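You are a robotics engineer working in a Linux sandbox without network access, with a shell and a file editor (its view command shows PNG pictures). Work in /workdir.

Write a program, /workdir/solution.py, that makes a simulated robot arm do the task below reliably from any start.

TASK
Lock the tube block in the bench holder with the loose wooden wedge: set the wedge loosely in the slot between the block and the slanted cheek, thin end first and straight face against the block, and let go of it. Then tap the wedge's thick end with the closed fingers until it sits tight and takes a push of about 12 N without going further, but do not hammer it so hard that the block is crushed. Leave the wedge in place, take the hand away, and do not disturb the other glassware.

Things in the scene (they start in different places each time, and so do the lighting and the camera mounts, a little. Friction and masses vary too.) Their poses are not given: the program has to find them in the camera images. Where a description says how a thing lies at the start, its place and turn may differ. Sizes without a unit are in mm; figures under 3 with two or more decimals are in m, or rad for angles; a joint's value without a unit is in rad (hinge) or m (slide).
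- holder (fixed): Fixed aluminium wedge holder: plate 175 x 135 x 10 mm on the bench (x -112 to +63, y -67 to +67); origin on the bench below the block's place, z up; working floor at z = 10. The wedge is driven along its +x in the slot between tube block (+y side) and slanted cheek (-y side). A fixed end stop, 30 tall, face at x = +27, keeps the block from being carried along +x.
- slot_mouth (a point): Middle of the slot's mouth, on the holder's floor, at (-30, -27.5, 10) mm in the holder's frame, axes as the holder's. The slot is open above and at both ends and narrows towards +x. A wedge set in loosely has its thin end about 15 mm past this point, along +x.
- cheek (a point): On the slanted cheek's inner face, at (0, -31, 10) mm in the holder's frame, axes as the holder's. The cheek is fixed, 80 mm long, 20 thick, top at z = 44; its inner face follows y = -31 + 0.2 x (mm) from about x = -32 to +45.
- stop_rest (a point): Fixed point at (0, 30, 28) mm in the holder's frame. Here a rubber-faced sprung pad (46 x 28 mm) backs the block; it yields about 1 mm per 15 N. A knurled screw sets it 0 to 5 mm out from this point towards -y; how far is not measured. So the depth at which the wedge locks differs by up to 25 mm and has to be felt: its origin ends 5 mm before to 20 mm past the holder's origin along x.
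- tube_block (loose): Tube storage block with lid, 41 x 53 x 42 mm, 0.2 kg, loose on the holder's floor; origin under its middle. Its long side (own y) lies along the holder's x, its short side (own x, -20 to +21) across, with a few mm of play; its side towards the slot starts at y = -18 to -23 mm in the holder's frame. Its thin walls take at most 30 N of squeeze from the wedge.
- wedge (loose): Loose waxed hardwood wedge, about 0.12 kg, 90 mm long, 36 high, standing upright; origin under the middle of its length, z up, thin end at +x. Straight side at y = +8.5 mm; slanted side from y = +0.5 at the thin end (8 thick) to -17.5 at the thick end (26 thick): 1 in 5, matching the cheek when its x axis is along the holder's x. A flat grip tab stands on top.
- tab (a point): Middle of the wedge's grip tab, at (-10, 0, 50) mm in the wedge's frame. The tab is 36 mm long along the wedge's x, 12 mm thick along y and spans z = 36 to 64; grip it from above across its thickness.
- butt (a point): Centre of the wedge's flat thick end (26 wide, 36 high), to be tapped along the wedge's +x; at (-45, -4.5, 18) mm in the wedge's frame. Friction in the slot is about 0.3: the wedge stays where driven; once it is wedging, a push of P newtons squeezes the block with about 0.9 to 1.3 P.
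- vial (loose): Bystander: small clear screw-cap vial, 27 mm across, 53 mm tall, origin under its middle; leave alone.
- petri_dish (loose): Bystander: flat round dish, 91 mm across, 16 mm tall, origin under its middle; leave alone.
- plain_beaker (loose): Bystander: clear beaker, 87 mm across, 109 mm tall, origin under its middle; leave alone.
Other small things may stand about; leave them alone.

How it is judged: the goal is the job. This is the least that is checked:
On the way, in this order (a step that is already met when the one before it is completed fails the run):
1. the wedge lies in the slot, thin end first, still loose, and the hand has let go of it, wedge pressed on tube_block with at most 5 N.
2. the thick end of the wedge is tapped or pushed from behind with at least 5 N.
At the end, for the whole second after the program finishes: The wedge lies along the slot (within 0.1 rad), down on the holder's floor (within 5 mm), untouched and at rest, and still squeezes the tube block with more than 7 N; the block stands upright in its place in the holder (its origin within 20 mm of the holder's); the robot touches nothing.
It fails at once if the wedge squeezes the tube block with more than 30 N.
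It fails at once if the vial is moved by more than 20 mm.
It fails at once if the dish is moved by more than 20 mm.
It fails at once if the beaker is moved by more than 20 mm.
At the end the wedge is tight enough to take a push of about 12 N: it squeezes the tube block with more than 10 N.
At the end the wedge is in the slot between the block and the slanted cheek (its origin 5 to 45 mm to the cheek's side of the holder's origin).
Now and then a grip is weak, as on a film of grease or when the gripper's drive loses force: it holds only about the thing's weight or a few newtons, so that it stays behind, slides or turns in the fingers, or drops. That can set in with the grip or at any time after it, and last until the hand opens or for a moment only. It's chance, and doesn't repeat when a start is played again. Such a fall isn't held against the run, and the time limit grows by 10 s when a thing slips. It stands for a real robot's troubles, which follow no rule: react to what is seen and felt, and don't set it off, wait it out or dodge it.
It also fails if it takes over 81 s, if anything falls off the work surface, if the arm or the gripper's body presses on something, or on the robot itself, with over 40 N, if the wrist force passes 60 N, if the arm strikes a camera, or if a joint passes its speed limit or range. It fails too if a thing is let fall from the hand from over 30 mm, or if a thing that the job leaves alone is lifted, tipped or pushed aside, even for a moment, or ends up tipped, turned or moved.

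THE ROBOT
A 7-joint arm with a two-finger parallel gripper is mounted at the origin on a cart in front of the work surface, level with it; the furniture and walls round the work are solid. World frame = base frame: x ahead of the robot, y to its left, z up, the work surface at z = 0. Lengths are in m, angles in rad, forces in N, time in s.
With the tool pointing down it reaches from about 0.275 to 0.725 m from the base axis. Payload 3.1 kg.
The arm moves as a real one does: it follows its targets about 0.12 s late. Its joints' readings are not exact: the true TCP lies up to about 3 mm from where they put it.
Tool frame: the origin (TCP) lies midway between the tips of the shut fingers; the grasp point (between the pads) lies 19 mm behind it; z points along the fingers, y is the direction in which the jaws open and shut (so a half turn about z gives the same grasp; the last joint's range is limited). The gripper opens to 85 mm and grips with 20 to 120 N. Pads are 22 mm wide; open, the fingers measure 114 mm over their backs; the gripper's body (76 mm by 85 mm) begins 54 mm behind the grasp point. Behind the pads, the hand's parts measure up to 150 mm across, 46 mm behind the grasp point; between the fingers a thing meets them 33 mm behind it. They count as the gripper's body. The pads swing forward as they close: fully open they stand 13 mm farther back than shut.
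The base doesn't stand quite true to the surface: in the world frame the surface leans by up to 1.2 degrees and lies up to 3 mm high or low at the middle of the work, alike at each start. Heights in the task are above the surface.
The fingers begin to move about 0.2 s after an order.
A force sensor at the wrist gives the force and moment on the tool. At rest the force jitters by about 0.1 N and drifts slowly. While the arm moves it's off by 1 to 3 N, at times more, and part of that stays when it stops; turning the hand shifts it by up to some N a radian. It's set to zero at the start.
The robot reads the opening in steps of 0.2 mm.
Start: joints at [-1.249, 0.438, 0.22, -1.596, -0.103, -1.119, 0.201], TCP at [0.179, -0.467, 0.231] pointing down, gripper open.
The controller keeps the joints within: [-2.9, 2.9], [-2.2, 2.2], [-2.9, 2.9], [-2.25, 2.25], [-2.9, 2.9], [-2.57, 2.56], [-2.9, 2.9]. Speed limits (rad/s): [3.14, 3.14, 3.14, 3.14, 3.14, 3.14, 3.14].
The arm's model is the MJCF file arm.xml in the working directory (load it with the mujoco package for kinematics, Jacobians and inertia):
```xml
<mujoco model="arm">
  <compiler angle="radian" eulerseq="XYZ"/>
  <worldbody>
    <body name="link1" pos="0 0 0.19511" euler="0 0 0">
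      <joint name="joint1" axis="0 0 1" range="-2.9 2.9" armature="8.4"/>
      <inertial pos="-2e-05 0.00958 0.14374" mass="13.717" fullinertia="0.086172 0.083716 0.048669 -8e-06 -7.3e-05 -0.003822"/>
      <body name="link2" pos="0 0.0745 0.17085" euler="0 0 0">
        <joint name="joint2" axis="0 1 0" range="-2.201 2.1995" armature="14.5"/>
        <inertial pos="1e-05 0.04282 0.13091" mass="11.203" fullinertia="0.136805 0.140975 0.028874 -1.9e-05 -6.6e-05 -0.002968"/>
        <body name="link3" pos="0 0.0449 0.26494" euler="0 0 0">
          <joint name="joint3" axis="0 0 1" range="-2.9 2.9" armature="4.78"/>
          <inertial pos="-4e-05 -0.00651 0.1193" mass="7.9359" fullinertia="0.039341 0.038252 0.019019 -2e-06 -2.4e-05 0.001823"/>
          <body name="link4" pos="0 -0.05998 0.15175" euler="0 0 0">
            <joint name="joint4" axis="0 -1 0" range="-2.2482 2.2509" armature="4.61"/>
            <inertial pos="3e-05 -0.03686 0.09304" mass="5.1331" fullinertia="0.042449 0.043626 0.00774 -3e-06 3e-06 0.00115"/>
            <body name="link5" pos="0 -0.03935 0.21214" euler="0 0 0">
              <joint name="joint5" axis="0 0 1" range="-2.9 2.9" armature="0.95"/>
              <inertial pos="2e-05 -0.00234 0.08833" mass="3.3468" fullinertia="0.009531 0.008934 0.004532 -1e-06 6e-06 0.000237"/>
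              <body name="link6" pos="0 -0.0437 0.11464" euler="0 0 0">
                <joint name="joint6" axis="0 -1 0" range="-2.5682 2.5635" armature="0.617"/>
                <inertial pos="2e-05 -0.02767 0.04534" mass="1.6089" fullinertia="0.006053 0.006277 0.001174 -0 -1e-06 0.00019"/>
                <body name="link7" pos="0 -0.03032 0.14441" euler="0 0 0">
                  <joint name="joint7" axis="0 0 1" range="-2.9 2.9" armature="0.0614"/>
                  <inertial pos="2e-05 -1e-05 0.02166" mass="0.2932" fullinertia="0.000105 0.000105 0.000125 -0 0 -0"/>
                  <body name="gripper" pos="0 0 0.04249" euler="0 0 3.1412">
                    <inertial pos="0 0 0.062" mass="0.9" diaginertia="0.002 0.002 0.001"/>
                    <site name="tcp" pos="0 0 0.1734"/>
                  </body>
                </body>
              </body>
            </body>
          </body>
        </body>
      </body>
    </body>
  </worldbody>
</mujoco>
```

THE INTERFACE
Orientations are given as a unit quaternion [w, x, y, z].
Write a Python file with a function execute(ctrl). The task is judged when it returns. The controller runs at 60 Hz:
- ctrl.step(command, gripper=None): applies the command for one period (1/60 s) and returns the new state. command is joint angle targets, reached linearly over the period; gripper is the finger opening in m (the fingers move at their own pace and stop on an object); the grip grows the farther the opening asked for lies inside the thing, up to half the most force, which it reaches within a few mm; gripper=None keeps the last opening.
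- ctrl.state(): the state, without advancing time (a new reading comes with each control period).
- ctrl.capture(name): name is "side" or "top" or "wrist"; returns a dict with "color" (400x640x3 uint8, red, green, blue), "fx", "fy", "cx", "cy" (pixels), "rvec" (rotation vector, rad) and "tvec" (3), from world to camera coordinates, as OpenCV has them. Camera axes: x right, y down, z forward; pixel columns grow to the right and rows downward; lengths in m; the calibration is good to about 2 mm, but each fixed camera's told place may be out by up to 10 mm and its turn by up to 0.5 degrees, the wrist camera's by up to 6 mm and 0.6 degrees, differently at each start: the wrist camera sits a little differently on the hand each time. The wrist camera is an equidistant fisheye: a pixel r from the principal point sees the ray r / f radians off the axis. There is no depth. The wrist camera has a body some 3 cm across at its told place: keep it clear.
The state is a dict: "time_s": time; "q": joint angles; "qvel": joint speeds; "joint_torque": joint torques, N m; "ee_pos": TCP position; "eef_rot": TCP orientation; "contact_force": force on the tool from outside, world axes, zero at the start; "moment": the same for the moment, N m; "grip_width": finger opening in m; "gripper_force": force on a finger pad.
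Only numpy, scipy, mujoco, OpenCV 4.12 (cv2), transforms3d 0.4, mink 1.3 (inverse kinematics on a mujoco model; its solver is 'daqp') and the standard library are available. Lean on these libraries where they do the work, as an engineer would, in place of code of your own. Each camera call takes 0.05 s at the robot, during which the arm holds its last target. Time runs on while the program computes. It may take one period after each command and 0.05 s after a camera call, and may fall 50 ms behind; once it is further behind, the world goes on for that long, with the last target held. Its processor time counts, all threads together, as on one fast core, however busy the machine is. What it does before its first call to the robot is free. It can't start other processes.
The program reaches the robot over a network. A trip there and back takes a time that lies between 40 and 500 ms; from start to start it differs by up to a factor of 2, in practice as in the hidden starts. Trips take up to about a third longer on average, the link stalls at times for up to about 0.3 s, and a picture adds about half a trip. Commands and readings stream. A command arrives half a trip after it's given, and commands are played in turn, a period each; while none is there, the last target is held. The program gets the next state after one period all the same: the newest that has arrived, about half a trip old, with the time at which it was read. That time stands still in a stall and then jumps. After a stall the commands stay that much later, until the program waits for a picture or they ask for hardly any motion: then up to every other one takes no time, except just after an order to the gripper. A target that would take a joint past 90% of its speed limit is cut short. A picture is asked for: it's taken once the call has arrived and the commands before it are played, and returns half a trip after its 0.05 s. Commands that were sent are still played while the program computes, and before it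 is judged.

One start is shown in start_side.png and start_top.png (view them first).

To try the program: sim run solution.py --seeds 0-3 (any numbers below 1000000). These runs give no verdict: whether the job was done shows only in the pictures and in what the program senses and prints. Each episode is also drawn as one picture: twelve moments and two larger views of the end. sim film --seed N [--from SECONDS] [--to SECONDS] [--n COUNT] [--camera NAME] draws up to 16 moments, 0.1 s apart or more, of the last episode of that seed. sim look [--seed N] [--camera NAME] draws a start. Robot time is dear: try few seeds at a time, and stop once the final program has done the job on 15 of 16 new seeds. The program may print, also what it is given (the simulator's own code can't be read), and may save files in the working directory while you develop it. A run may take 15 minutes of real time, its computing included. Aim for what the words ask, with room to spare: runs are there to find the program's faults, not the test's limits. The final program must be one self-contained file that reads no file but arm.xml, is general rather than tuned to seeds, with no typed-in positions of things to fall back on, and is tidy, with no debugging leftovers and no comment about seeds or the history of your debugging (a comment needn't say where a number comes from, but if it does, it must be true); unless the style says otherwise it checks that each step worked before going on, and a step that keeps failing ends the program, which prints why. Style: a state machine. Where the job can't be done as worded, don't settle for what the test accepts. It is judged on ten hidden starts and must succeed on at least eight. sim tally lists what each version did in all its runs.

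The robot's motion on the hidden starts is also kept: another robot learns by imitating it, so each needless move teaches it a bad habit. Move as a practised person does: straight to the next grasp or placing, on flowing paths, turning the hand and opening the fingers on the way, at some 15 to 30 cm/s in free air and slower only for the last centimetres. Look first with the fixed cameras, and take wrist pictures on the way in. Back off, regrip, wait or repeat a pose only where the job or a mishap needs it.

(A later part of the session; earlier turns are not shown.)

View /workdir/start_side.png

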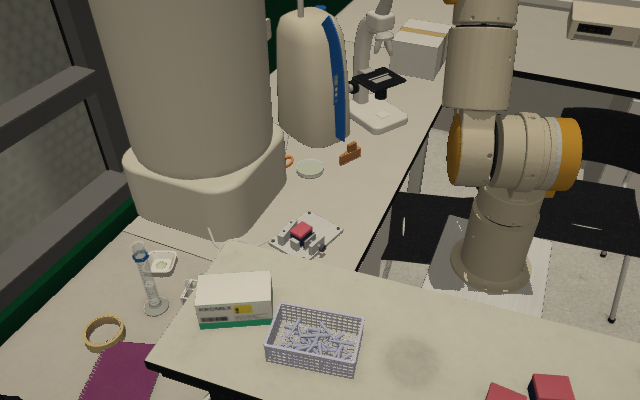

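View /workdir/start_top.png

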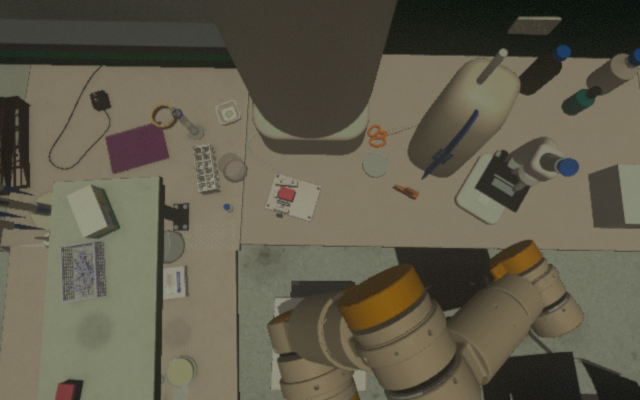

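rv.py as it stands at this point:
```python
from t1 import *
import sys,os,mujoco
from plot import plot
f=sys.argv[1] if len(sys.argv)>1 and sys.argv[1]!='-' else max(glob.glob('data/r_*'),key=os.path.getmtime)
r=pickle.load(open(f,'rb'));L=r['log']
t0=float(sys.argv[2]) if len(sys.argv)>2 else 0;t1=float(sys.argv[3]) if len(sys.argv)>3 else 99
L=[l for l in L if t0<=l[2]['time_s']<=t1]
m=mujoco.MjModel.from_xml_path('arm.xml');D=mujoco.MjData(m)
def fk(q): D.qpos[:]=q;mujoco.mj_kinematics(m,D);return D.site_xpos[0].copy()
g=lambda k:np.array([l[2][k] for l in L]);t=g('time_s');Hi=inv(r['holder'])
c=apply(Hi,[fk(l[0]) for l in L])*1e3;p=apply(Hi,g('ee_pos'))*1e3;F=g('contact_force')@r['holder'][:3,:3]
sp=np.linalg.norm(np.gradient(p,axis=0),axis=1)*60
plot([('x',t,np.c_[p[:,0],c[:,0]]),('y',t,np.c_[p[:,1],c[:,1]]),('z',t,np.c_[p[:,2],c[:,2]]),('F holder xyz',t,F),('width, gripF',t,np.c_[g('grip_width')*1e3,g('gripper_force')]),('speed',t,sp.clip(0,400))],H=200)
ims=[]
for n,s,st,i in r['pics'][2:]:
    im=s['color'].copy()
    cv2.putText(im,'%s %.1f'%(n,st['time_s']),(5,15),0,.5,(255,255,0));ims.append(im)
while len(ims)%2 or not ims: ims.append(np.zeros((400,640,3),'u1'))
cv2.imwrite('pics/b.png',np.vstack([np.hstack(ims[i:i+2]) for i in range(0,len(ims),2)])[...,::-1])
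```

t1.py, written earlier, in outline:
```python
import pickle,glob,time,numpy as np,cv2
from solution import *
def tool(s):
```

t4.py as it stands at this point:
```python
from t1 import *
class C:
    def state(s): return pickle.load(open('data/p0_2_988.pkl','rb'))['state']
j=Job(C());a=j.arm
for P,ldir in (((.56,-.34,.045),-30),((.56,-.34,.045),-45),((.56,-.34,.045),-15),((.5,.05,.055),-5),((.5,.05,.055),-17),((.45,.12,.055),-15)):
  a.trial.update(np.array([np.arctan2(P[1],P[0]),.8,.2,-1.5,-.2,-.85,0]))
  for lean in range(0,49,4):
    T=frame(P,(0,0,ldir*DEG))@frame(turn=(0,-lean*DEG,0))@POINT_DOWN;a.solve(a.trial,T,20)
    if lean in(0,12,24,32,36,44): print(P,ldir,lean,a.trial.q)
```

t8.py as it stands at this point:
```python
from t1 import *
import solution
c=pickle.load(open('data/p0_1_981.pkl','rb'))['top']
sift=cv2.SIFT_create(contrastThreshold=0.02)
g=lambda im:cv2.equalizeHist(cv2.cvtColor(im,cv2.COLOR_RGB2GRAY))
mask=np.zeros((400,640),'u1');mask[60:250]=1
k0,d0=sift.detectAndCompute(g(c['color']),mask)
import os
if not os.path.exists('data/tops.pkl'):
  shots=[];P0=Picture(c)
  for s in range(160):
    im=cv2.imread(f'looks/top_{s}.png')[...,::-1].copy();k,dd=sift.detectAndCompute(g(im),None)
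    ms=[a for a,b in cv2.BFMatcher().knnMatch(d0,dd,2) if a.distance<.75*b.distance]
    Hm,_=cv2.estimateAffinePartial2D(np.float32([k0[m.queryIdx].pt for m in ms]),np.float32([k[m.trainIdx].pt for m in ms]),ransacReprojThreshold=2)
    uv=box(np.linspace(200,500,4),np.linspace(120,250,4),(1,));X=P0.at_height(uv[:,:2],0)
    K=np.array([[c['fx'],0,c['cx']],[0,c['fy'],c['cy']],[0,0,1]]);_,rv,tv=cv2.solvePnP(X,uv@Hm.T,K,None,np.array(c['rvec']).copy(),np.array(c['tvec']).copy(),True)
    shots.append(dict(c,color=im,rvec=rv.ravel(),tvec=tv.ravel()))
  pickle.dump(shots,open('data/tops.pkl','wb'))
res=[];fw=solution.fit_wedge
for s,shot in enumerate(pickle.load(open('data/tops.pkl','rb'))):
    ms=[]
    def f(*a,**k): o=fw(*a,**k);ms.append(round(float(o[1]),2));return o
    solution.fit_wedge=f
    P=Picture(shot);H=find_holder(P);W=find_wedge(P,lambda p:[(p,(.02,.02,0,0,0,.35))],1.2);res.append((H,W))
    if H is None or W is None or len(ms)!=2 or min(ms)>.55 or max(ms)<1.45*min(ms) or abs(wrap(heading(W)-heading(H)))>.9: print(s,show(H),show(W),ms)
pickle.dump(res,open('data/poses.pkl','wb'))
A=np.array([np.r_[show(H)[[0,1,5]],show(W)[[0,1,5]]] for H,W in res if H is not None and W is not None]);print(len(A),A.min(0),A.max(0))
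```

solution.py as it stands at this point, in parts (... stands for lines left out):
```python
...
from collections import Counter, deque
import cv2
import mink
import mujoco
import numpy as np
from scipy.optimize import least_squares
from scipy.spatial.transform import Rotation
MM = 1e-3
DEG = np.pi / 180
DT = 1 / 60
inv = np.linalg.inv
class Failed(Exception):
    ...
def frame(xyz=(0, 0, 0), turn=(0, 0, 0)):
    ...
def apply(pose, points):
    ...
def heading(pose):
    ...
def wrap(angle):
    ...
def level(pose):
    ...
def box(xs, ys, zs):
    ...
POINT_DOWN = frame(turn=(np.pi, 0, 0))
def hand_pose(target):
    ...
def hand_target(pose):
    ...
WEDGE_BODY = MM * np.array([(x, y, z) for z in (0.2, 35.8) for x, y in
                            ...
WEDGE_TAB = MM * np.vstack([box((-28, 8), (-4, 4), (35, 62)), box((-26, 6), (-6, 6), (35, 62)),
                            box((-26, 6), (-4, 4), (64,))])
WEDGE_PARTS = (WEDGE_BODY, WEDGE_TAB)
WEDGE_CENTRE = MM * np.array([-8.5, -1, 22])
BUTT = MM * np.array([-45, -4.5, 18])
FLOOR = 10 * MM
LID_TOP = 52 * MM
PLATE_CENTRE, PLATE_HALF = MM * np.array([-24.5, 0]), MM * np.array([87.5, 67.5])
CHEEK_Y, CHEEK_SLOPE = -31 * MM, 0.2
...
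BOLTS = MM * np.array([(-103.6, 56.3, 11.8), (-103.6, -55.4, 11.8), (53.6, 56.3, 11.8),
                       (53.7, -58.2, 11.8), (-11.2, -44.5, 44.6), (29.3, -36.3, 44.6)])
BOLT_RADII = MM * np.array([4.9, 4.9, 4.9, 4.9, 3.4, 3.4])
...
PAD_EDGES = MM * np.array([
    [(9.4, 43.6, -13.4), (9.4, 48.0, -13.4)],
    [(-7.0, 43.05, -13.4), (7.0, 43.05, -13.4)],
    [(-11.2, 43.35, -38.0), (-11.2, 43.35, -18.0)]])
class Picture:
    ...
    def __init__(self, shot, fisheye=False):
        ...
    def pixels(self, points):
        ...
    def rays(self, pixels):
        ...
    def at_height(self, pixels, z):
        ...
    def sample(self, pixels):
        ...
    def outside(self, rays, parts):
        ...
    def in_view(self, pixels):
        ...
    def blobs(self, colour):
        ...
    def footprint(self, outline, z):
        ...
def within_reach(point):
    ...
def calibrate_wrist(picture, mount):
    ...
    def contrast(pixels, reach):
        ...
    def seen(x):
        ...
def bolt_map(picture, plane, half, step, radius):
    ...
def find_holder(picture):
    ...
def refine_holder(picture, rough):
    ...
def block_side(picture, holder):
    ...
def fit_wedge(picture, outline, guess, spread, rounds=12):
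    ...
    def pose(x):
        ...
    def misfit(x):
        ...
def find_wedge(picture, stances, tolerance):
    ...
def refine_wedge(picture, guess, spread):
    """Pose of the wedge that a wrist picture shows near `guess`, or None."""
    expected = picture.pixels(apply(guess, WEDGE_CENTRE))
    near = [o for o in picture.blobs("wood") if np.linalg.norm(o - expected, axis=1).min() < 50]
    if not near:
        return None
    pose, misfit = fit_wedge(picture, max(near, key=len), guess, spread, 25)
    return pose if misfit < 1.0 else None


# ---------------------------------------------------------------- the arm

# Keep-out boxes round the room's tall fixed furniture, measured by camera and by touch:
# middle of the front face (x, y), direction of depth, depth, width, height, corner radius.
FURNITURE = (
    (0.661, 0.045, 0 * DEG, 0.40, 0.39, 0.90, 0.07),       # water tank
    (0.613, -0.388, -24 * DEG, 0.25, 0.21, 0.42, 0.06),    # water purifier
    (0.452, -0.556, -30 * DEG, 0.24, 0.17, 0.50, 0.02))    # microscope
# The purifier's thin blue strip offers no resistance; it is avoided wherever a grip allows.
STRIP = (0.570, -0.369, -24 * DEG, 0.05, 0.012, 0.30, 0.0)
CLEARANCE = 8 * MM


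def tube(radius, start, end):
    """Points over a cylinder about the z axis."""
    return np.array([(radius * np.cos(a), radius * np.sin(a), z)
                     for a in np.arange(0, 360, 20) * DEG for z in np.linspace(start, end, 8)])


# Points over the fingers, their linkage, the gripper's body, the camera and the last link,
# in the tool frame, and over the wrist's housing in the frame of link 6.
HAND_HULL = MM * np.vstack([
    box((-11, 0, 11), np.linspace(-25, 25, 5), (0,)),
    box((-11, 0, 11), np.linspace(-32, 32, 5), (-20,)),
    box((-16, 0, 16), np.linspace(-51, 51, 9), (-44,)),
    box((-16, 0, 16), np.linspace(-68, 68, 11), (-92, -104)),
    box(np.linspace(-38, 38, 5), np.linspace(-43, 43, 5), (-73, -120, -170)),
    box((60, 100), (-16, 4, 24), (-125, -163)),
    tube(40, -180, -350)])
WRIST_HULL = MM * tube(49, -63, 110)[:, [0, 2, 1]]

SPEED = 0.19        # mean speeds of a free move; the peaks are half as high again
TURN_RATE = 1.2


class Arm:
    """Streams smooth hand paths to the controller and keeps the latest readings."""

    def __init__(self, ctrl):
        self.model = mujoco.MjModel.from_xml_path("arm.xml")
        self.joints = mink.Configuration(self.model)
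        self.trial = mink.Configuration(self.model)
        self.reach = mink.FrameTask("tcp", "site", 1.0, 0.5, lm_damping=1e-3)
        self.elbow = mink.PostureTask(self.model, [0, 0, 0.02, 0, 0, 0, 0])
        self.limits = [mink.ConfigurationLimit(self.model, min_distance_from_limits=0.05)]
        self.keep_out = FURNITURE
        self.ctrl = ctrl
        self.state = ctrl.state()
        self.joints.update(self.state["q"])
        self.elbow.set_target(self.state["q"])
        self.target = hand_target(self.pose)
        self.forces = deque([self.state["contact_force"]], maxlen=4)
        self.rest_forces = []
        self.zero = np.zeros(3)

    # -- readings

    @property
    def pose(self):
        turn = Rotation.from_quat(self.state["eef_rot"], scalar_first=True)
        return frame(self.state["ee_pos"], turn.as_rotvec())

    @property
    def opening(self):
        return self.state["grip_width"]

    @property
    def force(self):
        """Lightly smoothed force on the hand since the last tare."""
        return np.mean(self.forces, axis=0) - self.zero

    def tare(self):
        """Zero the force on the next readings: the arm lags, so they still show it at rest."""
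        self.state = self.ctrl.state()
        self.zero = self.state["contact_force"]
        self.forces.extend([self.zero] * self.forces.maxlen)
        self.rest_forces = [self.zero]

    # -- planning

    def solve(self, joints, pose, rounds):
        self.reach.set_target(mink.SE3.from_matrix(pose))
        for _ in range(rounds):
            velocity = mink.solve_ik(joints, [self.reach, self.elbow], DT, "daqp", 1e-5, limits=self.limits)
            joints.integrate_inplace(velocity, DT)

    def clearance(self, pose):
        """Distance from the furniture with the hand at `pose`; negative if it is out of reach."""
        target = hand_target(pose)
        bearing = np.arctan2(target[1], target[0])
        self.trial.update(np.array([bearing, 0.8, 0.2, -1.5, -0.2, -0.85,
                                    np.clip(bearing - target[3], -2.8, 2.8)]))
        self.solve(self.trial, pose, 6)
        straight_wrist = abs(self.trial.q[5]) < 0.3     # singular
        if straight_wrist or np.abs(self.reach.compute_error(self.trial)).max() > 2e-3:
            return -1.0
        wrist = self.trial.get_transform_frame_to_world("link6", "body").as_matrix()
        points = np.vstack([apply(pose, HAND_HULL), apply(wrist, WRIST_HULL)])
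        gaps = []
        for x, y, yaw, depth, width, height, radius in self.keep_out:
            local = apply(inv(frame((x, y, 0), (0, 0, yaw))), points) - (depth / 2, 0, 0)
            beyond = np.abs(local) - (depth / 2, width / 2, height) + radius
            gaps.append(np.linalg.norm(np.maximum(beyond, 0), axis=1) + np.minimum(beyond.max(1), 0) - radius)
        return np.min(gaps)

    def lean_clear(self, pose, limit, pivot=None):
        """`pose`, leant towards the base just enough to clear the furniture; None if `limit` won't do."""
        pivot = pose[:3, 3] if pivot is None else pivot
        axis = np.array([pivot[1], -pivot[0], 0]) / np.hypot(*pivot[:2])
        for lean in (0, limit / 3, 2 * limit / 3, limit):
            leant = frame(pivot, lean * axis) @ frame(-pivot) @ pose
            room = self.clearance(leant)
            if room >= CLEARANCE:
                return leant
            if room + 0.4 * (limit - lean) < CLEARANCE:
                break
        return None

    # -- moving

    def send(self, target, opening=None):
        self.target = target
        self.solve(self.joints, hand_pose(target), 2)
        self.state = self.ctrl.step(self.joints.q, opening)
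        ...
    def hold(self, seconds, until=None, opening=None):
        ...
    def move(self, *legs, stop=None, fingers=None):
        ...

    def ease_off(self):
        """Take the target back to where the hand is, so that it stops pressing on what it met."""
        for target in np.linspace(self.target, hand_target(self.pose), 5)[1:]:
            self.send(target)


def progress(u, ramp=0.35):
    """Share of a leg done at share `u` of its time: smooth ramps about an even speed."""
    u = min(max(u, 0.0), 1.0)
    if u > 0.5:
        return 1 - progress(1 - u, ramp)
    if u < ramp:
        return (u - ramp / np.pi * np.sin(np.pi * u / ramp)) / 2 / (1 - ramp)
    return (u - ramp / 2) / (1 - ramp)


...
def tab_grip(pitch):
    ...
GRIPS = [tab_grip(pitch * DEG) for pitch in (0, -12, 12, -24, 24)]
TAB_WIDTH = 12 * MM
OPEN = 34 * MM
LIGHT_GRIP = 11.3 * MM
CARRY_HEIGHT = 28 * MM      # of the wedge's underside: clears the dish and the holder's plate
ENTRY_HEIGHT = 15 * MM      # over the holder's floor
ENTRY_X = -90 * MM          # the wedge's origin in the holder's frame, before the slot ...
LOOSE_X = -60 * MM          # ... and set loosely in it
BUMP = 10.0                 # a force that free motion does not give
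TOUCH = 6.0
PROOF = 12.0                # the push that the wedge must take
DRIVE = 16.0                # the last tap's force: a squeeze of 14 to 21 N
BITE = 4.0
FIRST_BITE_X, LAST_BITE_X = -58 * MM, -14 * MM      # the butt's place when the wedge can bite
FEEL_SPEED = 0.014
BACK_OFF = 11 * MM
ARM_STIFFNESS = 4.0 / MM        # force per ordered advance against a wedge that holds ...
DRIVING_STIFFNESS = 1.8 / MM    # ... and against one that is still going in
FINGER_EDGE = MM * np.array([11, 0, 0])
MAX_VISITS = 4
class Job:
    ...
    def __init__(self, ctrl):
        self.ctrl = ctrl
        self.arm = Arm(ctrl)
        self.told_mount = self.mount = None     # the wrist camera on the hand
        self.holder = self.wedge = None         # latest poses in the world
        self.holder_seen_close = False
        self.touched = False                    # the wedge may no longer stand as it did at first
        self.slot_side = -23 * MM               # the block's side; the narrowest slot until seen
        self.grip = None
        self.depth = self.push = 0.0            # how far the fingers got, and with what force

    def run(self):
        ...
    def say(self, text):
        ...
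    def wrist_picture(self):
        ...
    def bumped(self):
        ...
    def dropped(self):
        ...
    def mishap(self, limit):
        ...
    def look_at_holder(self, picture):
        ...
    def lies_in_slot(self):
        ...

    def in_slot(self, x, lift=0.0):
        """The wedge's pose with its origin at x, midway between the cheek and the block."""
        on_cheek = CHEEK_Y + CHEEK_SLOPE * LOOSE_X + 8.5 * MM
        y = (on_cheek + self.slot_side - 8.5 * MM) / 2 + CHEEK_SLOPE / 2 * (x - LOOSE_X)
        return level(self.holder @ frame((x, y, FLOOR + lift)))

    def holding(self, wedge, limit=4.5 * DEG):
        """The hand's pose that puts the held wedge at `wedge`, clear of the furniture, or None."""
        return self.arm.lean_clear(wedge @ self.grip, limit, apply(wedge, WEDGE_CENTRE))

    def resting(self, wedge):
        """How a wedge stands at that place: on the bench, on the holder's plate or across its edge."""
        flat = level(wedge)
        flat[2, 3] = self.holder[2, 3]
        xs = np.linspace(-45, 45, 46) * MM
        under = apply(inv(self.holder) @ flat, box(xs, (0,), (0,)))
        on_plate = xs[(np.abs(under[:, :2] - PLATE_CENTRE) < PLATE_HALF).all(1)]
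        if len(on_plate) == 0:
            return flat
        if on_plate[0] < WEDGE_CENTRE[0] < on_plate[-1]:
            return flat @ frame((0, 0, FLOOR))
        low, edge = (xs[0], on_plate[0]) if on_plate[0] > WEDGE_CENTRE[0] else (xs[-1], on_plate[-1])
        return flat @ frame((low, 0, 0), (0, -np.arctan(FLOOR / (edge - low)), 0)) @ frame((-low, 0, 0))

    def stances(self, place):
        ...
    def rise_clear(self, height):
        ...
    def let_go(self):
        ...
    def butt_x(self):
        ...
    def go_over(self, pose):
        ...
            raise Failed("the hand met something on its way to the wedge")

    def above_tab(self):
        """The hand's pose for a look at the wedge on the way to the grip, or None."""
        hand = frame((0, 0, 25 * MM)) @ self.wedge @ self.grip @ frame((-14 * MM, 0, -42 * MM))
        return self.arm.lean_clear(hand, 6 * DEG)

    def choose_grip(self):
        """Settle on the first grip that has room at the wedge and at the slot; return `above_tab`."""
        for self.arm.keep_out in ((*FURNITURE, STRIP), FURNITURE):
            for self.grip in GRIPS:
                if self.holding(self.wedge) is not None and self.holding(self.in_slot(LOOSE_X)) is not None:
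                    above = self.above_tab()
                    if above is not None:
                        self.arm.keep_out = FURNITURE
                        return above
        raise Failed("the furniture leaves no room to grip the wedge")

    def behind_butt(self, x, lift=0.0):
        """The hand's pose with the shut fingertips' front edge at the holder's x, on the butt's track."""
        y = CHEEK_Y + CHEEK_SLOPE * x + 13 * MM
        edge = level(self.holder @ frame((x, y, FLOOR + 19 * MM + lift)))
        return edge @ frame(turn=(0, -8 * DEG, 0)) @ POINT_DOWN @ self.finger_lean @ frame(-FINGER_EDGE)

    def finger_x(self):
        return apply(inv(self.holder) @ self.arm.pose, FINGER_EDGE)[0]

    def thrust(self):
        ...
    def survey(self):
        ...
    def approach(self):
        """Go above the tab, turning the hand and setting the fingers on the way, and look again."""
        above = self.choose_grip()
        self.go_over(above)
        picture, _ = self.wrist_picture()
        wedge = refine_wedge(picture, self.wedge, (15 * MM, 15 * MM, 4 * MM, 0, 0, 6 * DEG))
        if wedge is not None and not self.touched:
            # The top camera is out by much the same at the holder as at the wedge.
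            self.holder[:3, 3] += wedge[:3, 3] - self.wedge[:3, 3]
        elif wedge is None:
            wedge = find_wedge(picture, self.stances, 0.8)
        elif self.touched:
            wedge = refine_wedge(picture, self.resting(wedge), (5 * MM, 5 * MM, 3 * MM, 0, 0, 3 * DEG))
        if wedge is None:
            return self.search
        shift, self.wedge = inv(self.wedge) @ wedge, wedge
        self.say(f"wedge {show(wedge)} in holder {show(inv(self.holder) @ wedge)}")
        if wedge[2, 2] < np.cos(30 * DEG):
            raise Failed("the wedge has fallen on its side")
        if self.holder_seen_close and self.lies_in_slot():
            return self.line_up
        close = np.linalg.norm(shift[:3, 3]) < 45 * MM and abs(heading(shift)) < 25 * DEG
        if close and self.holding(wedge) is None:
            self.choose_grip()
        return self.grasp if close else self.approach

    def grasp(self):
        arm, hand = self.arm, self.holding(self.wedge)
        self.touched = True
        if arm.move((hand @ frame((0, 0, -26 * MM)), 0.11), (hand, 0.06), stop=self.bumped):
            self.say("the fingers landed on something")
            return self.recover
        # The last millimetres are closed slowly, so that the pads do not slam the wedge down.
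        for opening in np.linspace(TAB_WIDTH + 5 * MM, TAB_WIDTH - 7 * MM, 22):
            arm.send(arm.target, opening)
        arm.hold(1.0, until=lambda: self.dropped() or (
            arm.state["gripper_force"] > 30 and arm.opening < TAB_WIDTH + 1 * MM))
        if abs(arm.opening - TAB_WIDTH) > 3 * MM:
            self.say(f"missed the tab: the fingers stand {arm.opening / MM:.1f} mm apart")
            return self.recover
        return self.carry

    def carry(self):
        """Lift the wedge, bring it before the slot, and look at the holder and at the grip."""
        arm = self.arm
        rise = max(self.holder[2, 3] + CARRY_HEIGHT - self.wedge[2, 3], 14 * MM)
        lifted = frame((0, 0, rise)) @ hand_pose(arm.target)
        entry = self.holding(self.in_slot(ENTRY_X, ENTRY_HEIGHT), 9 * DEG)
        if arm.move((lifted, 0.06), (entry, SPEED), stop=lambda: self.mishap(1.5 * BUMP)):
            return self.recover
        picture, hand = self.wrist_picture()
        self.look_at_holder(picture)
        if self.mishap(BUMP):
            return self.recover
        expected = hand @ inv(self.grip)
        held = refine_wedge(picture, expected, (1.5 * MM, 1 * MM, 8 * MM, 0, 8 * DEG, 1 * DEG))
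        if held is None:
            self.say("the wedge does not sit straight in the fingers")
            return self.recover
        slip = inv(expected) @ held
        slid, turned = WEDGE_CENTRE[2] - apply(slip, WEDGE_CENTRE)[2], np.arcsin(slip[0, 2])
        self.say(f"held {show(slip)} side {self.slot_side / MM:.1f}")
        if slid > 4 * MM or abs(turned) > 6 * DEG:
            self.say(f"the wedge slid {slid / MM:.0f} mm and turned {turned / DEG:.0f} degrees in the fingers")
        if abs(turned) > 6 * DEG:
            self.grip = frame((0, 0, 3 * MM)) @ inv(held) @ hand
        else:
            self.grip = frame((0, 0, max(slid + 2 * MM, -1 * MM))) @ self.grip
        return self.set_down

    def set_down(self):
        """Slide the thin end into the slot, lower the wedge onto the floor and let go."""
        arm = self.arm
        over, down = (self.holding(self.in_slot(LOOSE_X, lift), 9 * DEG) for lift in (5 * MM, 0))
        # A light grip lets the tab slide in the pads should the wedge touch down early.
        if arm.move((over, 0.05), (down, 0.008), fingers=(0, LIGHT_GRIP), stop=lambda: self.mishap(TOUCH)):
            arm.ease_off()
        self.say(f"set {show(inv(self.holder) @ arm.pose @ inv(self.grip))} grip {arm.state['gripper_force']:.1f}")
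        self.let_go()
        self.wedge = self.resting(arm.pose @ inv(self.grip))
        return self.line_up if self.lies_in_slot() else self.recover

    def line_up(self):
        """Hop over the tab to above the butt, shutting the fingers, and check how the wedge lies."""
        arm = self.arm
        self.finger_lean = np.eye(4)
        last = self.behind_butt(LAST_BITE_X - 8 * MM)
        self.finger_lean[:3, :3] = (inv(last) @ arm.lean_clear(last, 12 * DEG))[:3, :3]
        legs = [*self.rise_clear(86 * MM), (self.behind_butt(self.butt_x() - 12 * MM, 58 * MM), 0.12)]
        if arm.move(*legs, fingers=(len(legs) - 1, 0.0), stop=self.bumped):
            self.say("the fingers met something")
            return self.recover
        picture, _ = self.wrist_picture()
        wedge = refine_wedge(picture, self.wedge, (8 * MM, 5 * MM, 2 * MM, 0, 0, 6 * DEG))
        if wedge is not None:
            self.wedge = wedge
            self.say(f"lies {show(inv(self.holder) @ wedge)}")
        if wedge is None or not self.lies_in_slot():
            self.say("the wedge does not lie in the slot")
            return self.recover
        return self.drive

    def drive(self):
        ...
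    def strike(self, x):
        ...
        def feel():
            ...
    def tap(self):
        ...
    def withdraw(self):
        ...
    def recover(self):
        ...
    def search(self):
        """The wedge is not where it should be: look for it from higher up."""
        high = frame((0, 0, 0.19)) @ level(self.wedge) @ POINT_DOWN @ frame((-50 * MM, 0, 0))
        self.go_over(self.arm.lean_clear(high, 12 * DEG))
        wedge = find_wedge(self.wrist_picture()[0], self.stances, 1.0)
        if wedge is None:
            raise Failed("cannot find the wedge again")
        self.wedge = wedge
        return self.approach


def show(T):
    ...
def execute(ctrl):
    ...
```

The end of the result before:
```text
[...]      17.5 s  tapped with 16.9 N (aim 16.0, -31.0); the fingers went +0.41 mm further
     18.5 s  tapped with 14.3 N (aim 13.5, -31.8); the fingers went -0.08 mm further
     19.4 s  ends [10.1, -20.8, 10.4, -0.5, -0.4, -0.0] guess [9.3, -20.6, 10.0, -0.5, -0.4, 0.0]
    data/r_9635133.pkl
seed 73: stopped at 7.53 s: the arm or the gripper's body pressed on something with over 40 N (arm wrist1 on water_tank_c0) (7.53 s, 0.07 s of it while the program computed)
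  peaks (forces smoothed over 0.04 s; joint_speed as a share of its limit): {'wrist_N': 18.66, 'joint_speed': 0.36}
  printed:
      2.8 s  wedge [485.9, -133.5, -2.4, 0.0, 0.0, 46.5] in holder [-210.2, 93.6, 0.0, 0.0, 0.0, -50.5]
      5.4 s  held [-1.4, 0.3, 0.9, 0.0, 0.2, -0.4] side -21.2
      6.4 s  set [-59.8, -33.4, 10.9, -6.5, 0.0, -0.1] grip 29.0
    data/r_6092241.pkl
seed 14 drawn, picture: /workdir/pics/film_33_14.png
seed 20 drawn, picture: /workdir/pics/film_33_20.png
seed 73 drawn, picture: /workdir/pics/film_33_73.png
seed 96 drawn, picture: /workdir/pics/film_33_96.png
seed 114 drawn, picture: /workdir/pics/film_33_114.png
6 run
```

```bash
cd /workdir; python rv.py data/r_9635133.pkl 3 6; cat > dry.py <<'E'
from t1 import *
import solution as S,sys,mujoco,io,contextlib
st0=pickle.load(open('data/p0_2_988.pkl','rb'))['state']
m=mujoco.MjModel.from_xml_path('arm.xml');D=mujoco.MjData(m)
def gap(q,boxes):
    D.qpos[:]=q;mujoco.mj_kinematics(m,D)
    T=np.eye(4);T[:3,:3]=D.site_xmat[0].reshape(3,3);T[:3,3]=D.site_xpos[0];W=np.eye(4);W[:3,:3]=D.xmat[6].reshape(3,3);W[:3,3]=D.xpos[6]
    pts=np.vstack([apply(T,HAND_HULL),apply(W,WRIST_HULL)]);g=[]
    for x,y,yaw,depth,width,height,radius in boxes:
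        b=np.abs(apply(inv(frame((x,y,0),(0,0,yaw))),pts)-(depth/2,0,0))-(depth/2,width/2,height)+radius
        g.append((np.linalg.norm(np.maximum(b,0),axis=1)+np.minimum(b.max(1),0)-radius).min())
    return min(g),T
class C:
    def __init__(s,H): s.st=dict(st0);s.H=H;s.q=[];s.names=[];s.name='';s.x=-1
    def state(s): return s.st
    def step(s,q,g=None):
        D.qpos[:]=q;mujoco.mj_kinematics(m,D);st=dict(s.st);s.q.append(q.copy());s.names.append(s.name)
        st.update(q=q.copy(),ee_pos=D.site_xpos[0].copy(),eef_rot=Rotation.from_matrix(D.site_xmat[0].reshape(3,3)).as_quat(scalar_first=True),time_s=st['time_s']+DT)
        if g is not None: st['grip_width']=max(g,.011) if g>0 else 0;st['gripper_force']=58*(0<g<.012)
        p=apply(inv(s.H),st['ee_pos']);f=max(0,(p[0]+.040)*1700) if p[2]<.04 and s.name in('drive','tap') else 0
        st['contact_force']=-f*s.H[:3,0];s.st=st;return st
def run(H,W,err):
    c=C(H);j=Job(c)
    def survey(): j.holder=frame(err)@H;j.wedge=frame(err)@W;return j.approach
    j.survey=survey
    def wp(): j.arm.tare();return None,j.arm.pose
    j.wrist_picture=wp
    def look(p): j.holder=H;j.holder_seen_close=True;j.slot_side=-.0205
    j.look_at_holder=look
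    S.refine_wedge=lambda p,g,sp:(W if not j.touched else g)
    seq=[]
    def say(t):
        if ' ' not in t: c.name=t;seq.append(t)
    j.say=say;out='ok'
    try: j.run()
    except Failed as e: out=str(e)
    except Exception as e: out=repr(e)
    if not c.q: return out,seq,1,'',1,0,0,j
    G=np.array([gap(q,FURNITURE)[0] for q in c.q[::3]]);Gs=min(gap(q,[STRIP])[0] for q in c.q[::3]);Q=np.array(c.q)
    return out,seq,G.min(),c.names[3*G.argmin()],Gs,np.abs(np.diff(Q,axis=0)).max()*60,np.abs(Q[:,5]).min(),j
if __name__=='__main__':
    rng=np.random.default_rng(0);R_=pickle.load(open('data/poses.pkl','rb'));ns=0;n2=0
    for s,(H,W) in enumerate(R_):
        if len(sys.argv)>1 and str(s) not in sys.argv[1:]: continue
        H=frame((-.003,0,-.003))@H;W=frame((-.003,0,-.001))@W
        out,seq,g,where,gs,v,q6,j=run(H,W,np.r_[rng.normal(0,.007,2),0]);ns+=gs<0;n2+=seq.count('approach')>1
        if out!='ok' or g<.005 or v>2.2 or q6<.25 or len(sys.argv)>1: print(s,show(H)[[0,1,5]].round(),show(W)[[0,1,5]].round(),out,seq[-1],'gap %.1f in %s strip %.1f vmax %.2f q6 %.2f'%(g*1e3,where,gs*1e3,v,q6))
    print('through strip',ns,'second approach',n2)
E
time python dry.py
```

View /workdir/pics/a.png

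```text
14 [543. 129.  93.] [ 561. -347.   44.] ok withdraw gap 0.4 in line_up strip -5.9 vmax 1.06 q6 0.78
23 [540. 126.  76.] [ 575. -341.   62.] the furniture leaves no room to grip the wedge approach gap 1000.0 in  strip 1000.0 vmax 0.00 q6 0.00
24 [450. 132.  85.] [ 554. -340.   67.] the furniture leaves no room to grip the wedge approach gap 1000.0 in  strip 1000.0 vmax 0.00 q6 0.00
50 [548. -19.  95.] [ 427. -229.   65.] ok withdraw gap -15.8 in drive strip 123.6 vmax 1.27 q6 0.61
56 [554.  79.  91.] [ 463. -238.   78.] ok withdraw gap -5.2 in line_up strip 89.3 vmax 1.31 q6 0.68
57 [506. -80.  81.] [ 506. -398.   71.] ok withdraw gap 4.5 in approach strip -3.4 vmax 1.55 q6 0.73
63 [563. 162.  85.] [ 544. -230.   70.] ok withdraw gap -0.3 in drive strip 54.0 vmax 1.16 q6 0.70
68 [554. 142.  88.] [ 416. -407.   88.] ok withdraw gap 2.4 in line_up strip 53.4 vmax 1.71 q6 0.77
69 [558.  49.  91.] [ 424. -305.   83.] ok withdraw gap -8.7 in line_up strip 85.4 vmax 1.43 q6 0.66
73 [557.  77.  97.] [ 489. -142.   47.] TypeError("'NoneType' object is not subscriptable") carry gap 92.2 in grasp strip 136.3 vmax 0.74 q6 0.65
78 [547. 134.  93.] [ 490. -278.   56.] ok withdraw gap -3.6 in drive strip 46.4 vmax 1.23 q6 0.76
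80 [555. -12.  86.] [ 504. -292.   59.] ok withdraw gap 3.2 in drive strip 23.3 vmax 1.28 q6 0.81
81 [568.  73.  88.] [ 513. -418.   85.] the furniture leaves no room to grip the wedge approach gap 1000.0 in  strip 1000.0 vmax 0.00 q6 0.00
84 [539.  68.  94.] [ 391. -272.   64.] ok withdraw gap 1.5 in line_up strip 127.7 vmax 1.35 q6 0.59
96 [554.   3.  85.] [ 536. -404.   51.] the furniture leaves no room to grip the wedge approach gap 1000.0 in  strip 1000.0 vmax 0.00 q6 0.00
102 [466.  92.  80.] [ 514. -399.   61.] ok withdraw gap 2.5 in approach strip -1.6 vmax 1.52 q6 0.52
110 [563.  -4.  85.] [ 507. -227.   58.] ok withdraw gap 0.6 in drive strip 60.5 vmax 1.11 q6 0.76
124 [544.  60.  91.] [ 380. -324.   50.] ok withdraw gap 4.7 in drive strip 111.6 vmax 1.41 q6 0.64
134 [562. -45.  91.] [ 462. -265.   62.] ok withdraw gap 1.0 in drive strip 75.6 vmax 1.31 q6 0.70
137 [563.  75.  88.] [ 460. -189.   90.] ok withdraw gap -6.9 in drive strip 125.6 vmax 1.29 q6 0.64
147 [557.  55.  86.] [ 506. -328.   49.] ok withdraw gap 3.5 in drive strip 8.0 vmax 1.25 q6 0.78
148 [566. -54.  89.] [ 427. -264.  103.] ok withdraw gap 4.8 in drive strip 104.0 vmax 1.43 q6 0.66
149 [548. -59.  91.] [ 440. -244.   49.] ok withdraw gap -5.3 in line_up strip 100.1 vmax 1.17 q6 0.64
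through strip 11 second approach 0

real	2m9.516s
user	2m9.875s
sys	0m0.176s
```

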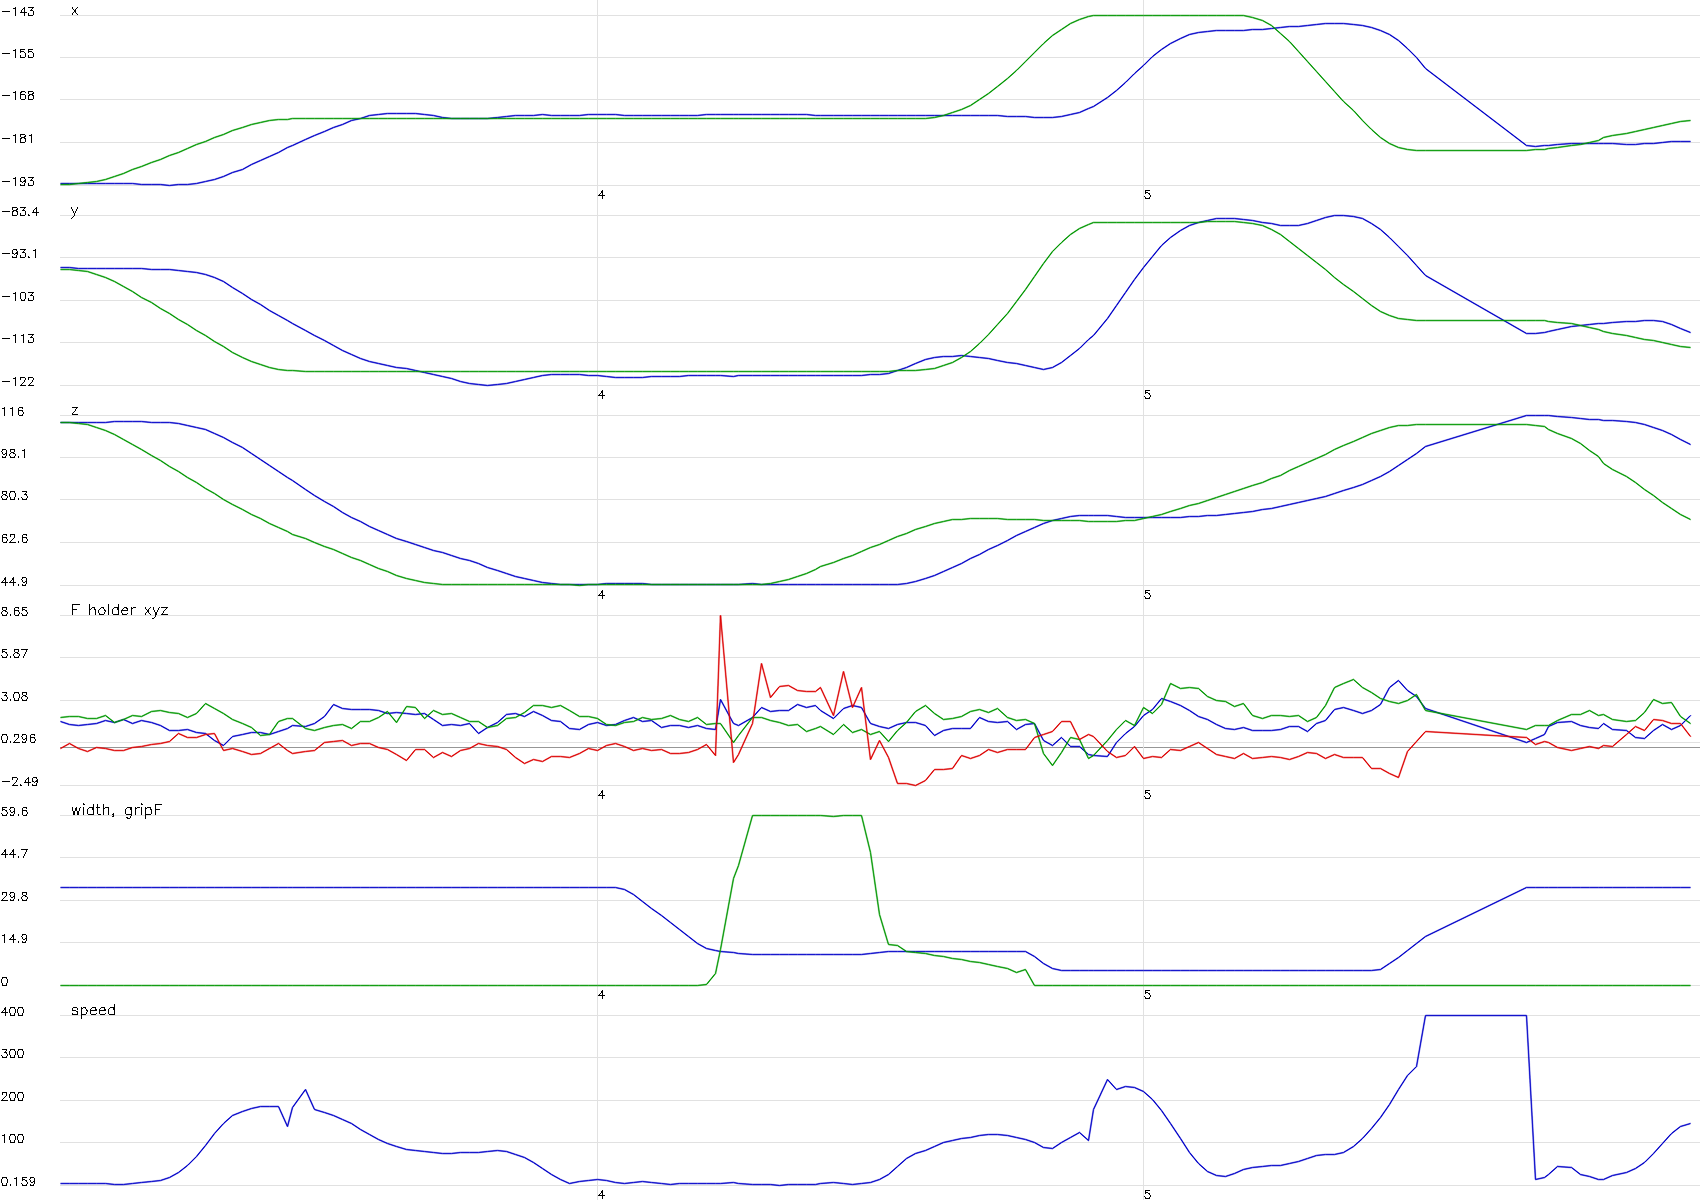

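```bash
cd /workdir; python - <<'E'
s=open('solution.py').read()
def rep(a,b):
    global s
    assert a in s,a
    s=s.replace(a,b)
a=s.index("    def lean_clear(");b=s.index("    # -- moving")
s=s[:a]+'''    def lean_clear(self, pose, limit, pivot=None):
        """`pose`, leant towards the base just enough to clear the furniture; None if `limit` won't do."""
        pivot = pose[:3, 3] if pivot is None else pivot
        axis = np.array([pivot[1], -pivot[0], 0]) / np.hypot(*pivot[:2])
        lean = 0.0
        while lean <= limit:
            leant = frame(pivot, lean * axis) @ frame(-pivot) @ pose
            lacking = CLEARANCE - self.clearance(leant)
            if lacking <= 0:
                return leant
            lean += max(lacking / 0.4, 1.4 * DEG)   # no hull point is much over 0.4 m from the pivot
        return None

'''+s[b:]
rep("CLEARANCE = 8 * MM","CLEARANCE = 7 * MM")
rep("(0.661, 0.045","(0.663, 0.045")
rep("np.linspace(-68, 68, 11)","np.linspace(-67, 67, 11)")
a=s.index("    def holding(");b=s.index("    def resting(")
s=s[:a]+'''    def holding(self, wedge, limit):
        """The hand's pose on a wedge at `wedge`, leant by at most `limit` to clear the furniture, or None."""
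        return self.arm.lean_clear(wedge @ self.grip, limit, apply(wedge, (WEDGE_CENTRE[0], 0, 30 * MM)))

'''+s[b:]
rep("return self.arm.lean_clear(hand, 6 * DEG)","return self.arm.lean_clear(hand, MOST_LEAN)")
a=s.index("    def choose_grip(");b=s.index("    def behind_butt(")
s=s[:a]+'''    def choose_grip(self):
        """Settle on the first grip that has room at the wedge and at the slot.

        Returns the hand's poses for the look at the wedge and for the grip.
        """
        for keep_out, self.roll in (((*FURNITURE, STRIP), 4.5 * DEG), (FURNITURE, 4.5 * DEG), (FURNITURE, 13 * DEG)):
            for self.grip in GRIPS:
                self.arm.keep_out = keep_out
                hand = self.holding(self.wedge, self.roll)
                above = None if hand is None else self.above_tab()
                self.arm.keep_out = FURNITURE
                if above is not None and self.holding(self.in_slot(LOOSE_X), 7.5 * DEG) is not None:
                    return above, hand
        raise Failed("the furniture leaves no room to grip the wedge")

'''+s[b:]
rep("above = self.choose_grip()\n        self.go_over(above)","self.go_over(self.choose_grip()[0])")
rep('''        if close and self.holding(wedge) is None:
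            self.choose_grip()
''','')
rep('''        arm, hand = self.arm, self.holding(self.wedge)
''','''        arm, hand = self.arm, self.holding(self.wedge, self.roll + 3 * DEG)
        if hand is None:
            hand = self.choose_grip()[1]
''')
rep("entry = self.holding(self.in_slot(ENTRY_X, ENTRY_HEIGHT), 9 * DEG)","entry = with_room(self.holding(self.in_slot(ENTRY_X, ENTRY_HEIGHT), MOST_LEAN))")
rep("(self.holding(self.in_slot(LOOSE_X, lift), 9 * DEG) for lift in (5 * MM, 0))","(with_room(self.holding(self.in_slot(LOOSE_X, lift), 12 * DEG)) for lift in (5 * MM, 0))")
rep('''        last = self.behind_butt(LAST_BITE_X - 8 * MM)
        self.finger_lean[:3, :3] = (inv(last) @ arm.lean_clear(last, 12 * DEG))[:3, :3]
''','''        for x in (self.butt_x() - 12 * MM, LAST_BITE_X - 8 * MM):
            hand = self.behind_butt(x)
            self.finger_lean[:3, :3] @= (inv(hand) @ with_room(arm.lean_clear(hand, MOST_LEAN)))[:3, :3]
''')
rep("self.go_over(self.arm.lean_clear(high, 12 * DEG))","self.go_over(with_room(self.arm.lean_clear(high, MOST_LEAN)))")
rep("CLEARANCE = 7 * MM\n","CLEARANCE = 7 * MM\nMOST_LEAN = 17 * DEG\n")
rep("def progress(",'''def with_room(pose):
    if pose is None:
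        raise Failed("the furniture leaves the hand no room")
    return pose


def progress(''')
rep("        self.grip = None\n","        self.grip, self.roll = None, 0.0        # the hand on the wedge, and how far it may lean at the grip\n        self.finger_lean = np.eye(4)            # keeps the tapping hand off the furniture\n")
open('solution.py','w').write(s)
E
sed -i "s/out,seq\[-1\],'gap/out,seq[-1],'roll %.0f'%(j.roll\/DEG),'gap/; s/if out!='ok' or/if out!='ok' or j.roll>.1 or gs<0 or/" dry.py; time python dry.py
```

```text
14 [543. 129.  93.] [ 561. -347.   44.] ok withdraw roll 4 gap 7.8 in line_up strip -5.9 vmax 1.09 q6 0.68
23 [540. 126.  76.] [ 575. -341.   62.] ok withdraw roll 13 gap 7.7 in approach strip -6.0 vmax 1.36 q6 0.66
24 [450. 132.  85.] [ 554. -340.   67.] ok withdraw roll 13 gap 7.4 in approach strip -5.9 vmax 1.26 q6 0.51
30 [507. -14.  86.] [ 527. -356.   80.] ok withdraw roll 4 gap 16.8 in approach strip -5.9 vmax 1.52 q6 0.70
44 [518.   7.  95.] [ 556. -309.   67.] ok withdraw roll 4 gap 16.9 in grasp strip -3.3 vmax 1.23 q6 0.76
46 [519.  94.  88.] [ 519. -353.   72.] ok withdraw roll 4 gap 3.2 in grasp strip -5.3 vmax 1.64 q6 0.69
57 [506. -80.  81.] [ 506. -398.   71.] ok withdraw roll 4 gap 5.5 in approach strip -2.4 vmax 1.55 q6 0.73
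73 [557.  77.  97.] [ 489. -142.   47.] the furniture leaves the hand no room line_up roll 4 gap 8.9 in set_down strip 136.3 vmax 0.93 q6 0.59
81 [568.  73.  88.] [ 513. -418.   85.] ok withdraw roll 4 gap -7.4 in approach strip -5.9 vmax 1.59 q6 0.48
83 [474. -53.  81.] [ 531. -349.   77.] ok withdraw roll 4 gap 13.2 in approach strip -5.8 vmax 1.50 q6 0.63
89 [510.  66.  74.] [ 556. -313.  100.] ok withdraw roll 4 gap 14.9 in grasp strip -1.6 vmax 1.39 q6 0.60
96 [554.   3.  85.] [ 536. -404.   51.] ok withdraw roll 13 gap 4.7 in approach strip -5.8 vmax 1.26 q6 0.79
98 [509.  89.  80.] [ 553. -329.   43.] ok withdraw roll 4 gap 14.4 in grasp strip -6.0 vmax 1.08 q6 0.62
102 [466.  92.  80.] [ 514. -399.   61.] ok withdraw roll 4 gap 3.2 in approach strip -1.3 vmax 1.52 q6 0.52
107 [489. -48.  90.] [ 536. -335.   54.] ok withdraw roll 4 gap 25.0 in grasp strip -5.9 vmax 1.24 q6 0.71
129 [456.  93.  94.] [ 509. -376.  101.] ok withdraw roll 4 gap 41.5 in grasp strip -3.4 vmax 2.06 q6 0.58
141 [445. 108.  78.] [ 522. -369.   66.] ok withdraw roll 4 gap 7.2 in grasp strip -0.7 vmax 1.64 q6 0.46
157 [474.  80.  78.] [ 550. -337.   43.] ok withdraw roll 4 gap 12.8 in grasp strip -6.0 vmax 1.20 q6 0.54
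through strip 17 second approach 0

real	2m5.070s
user	2m5.107s
sys	0m0.251s
```

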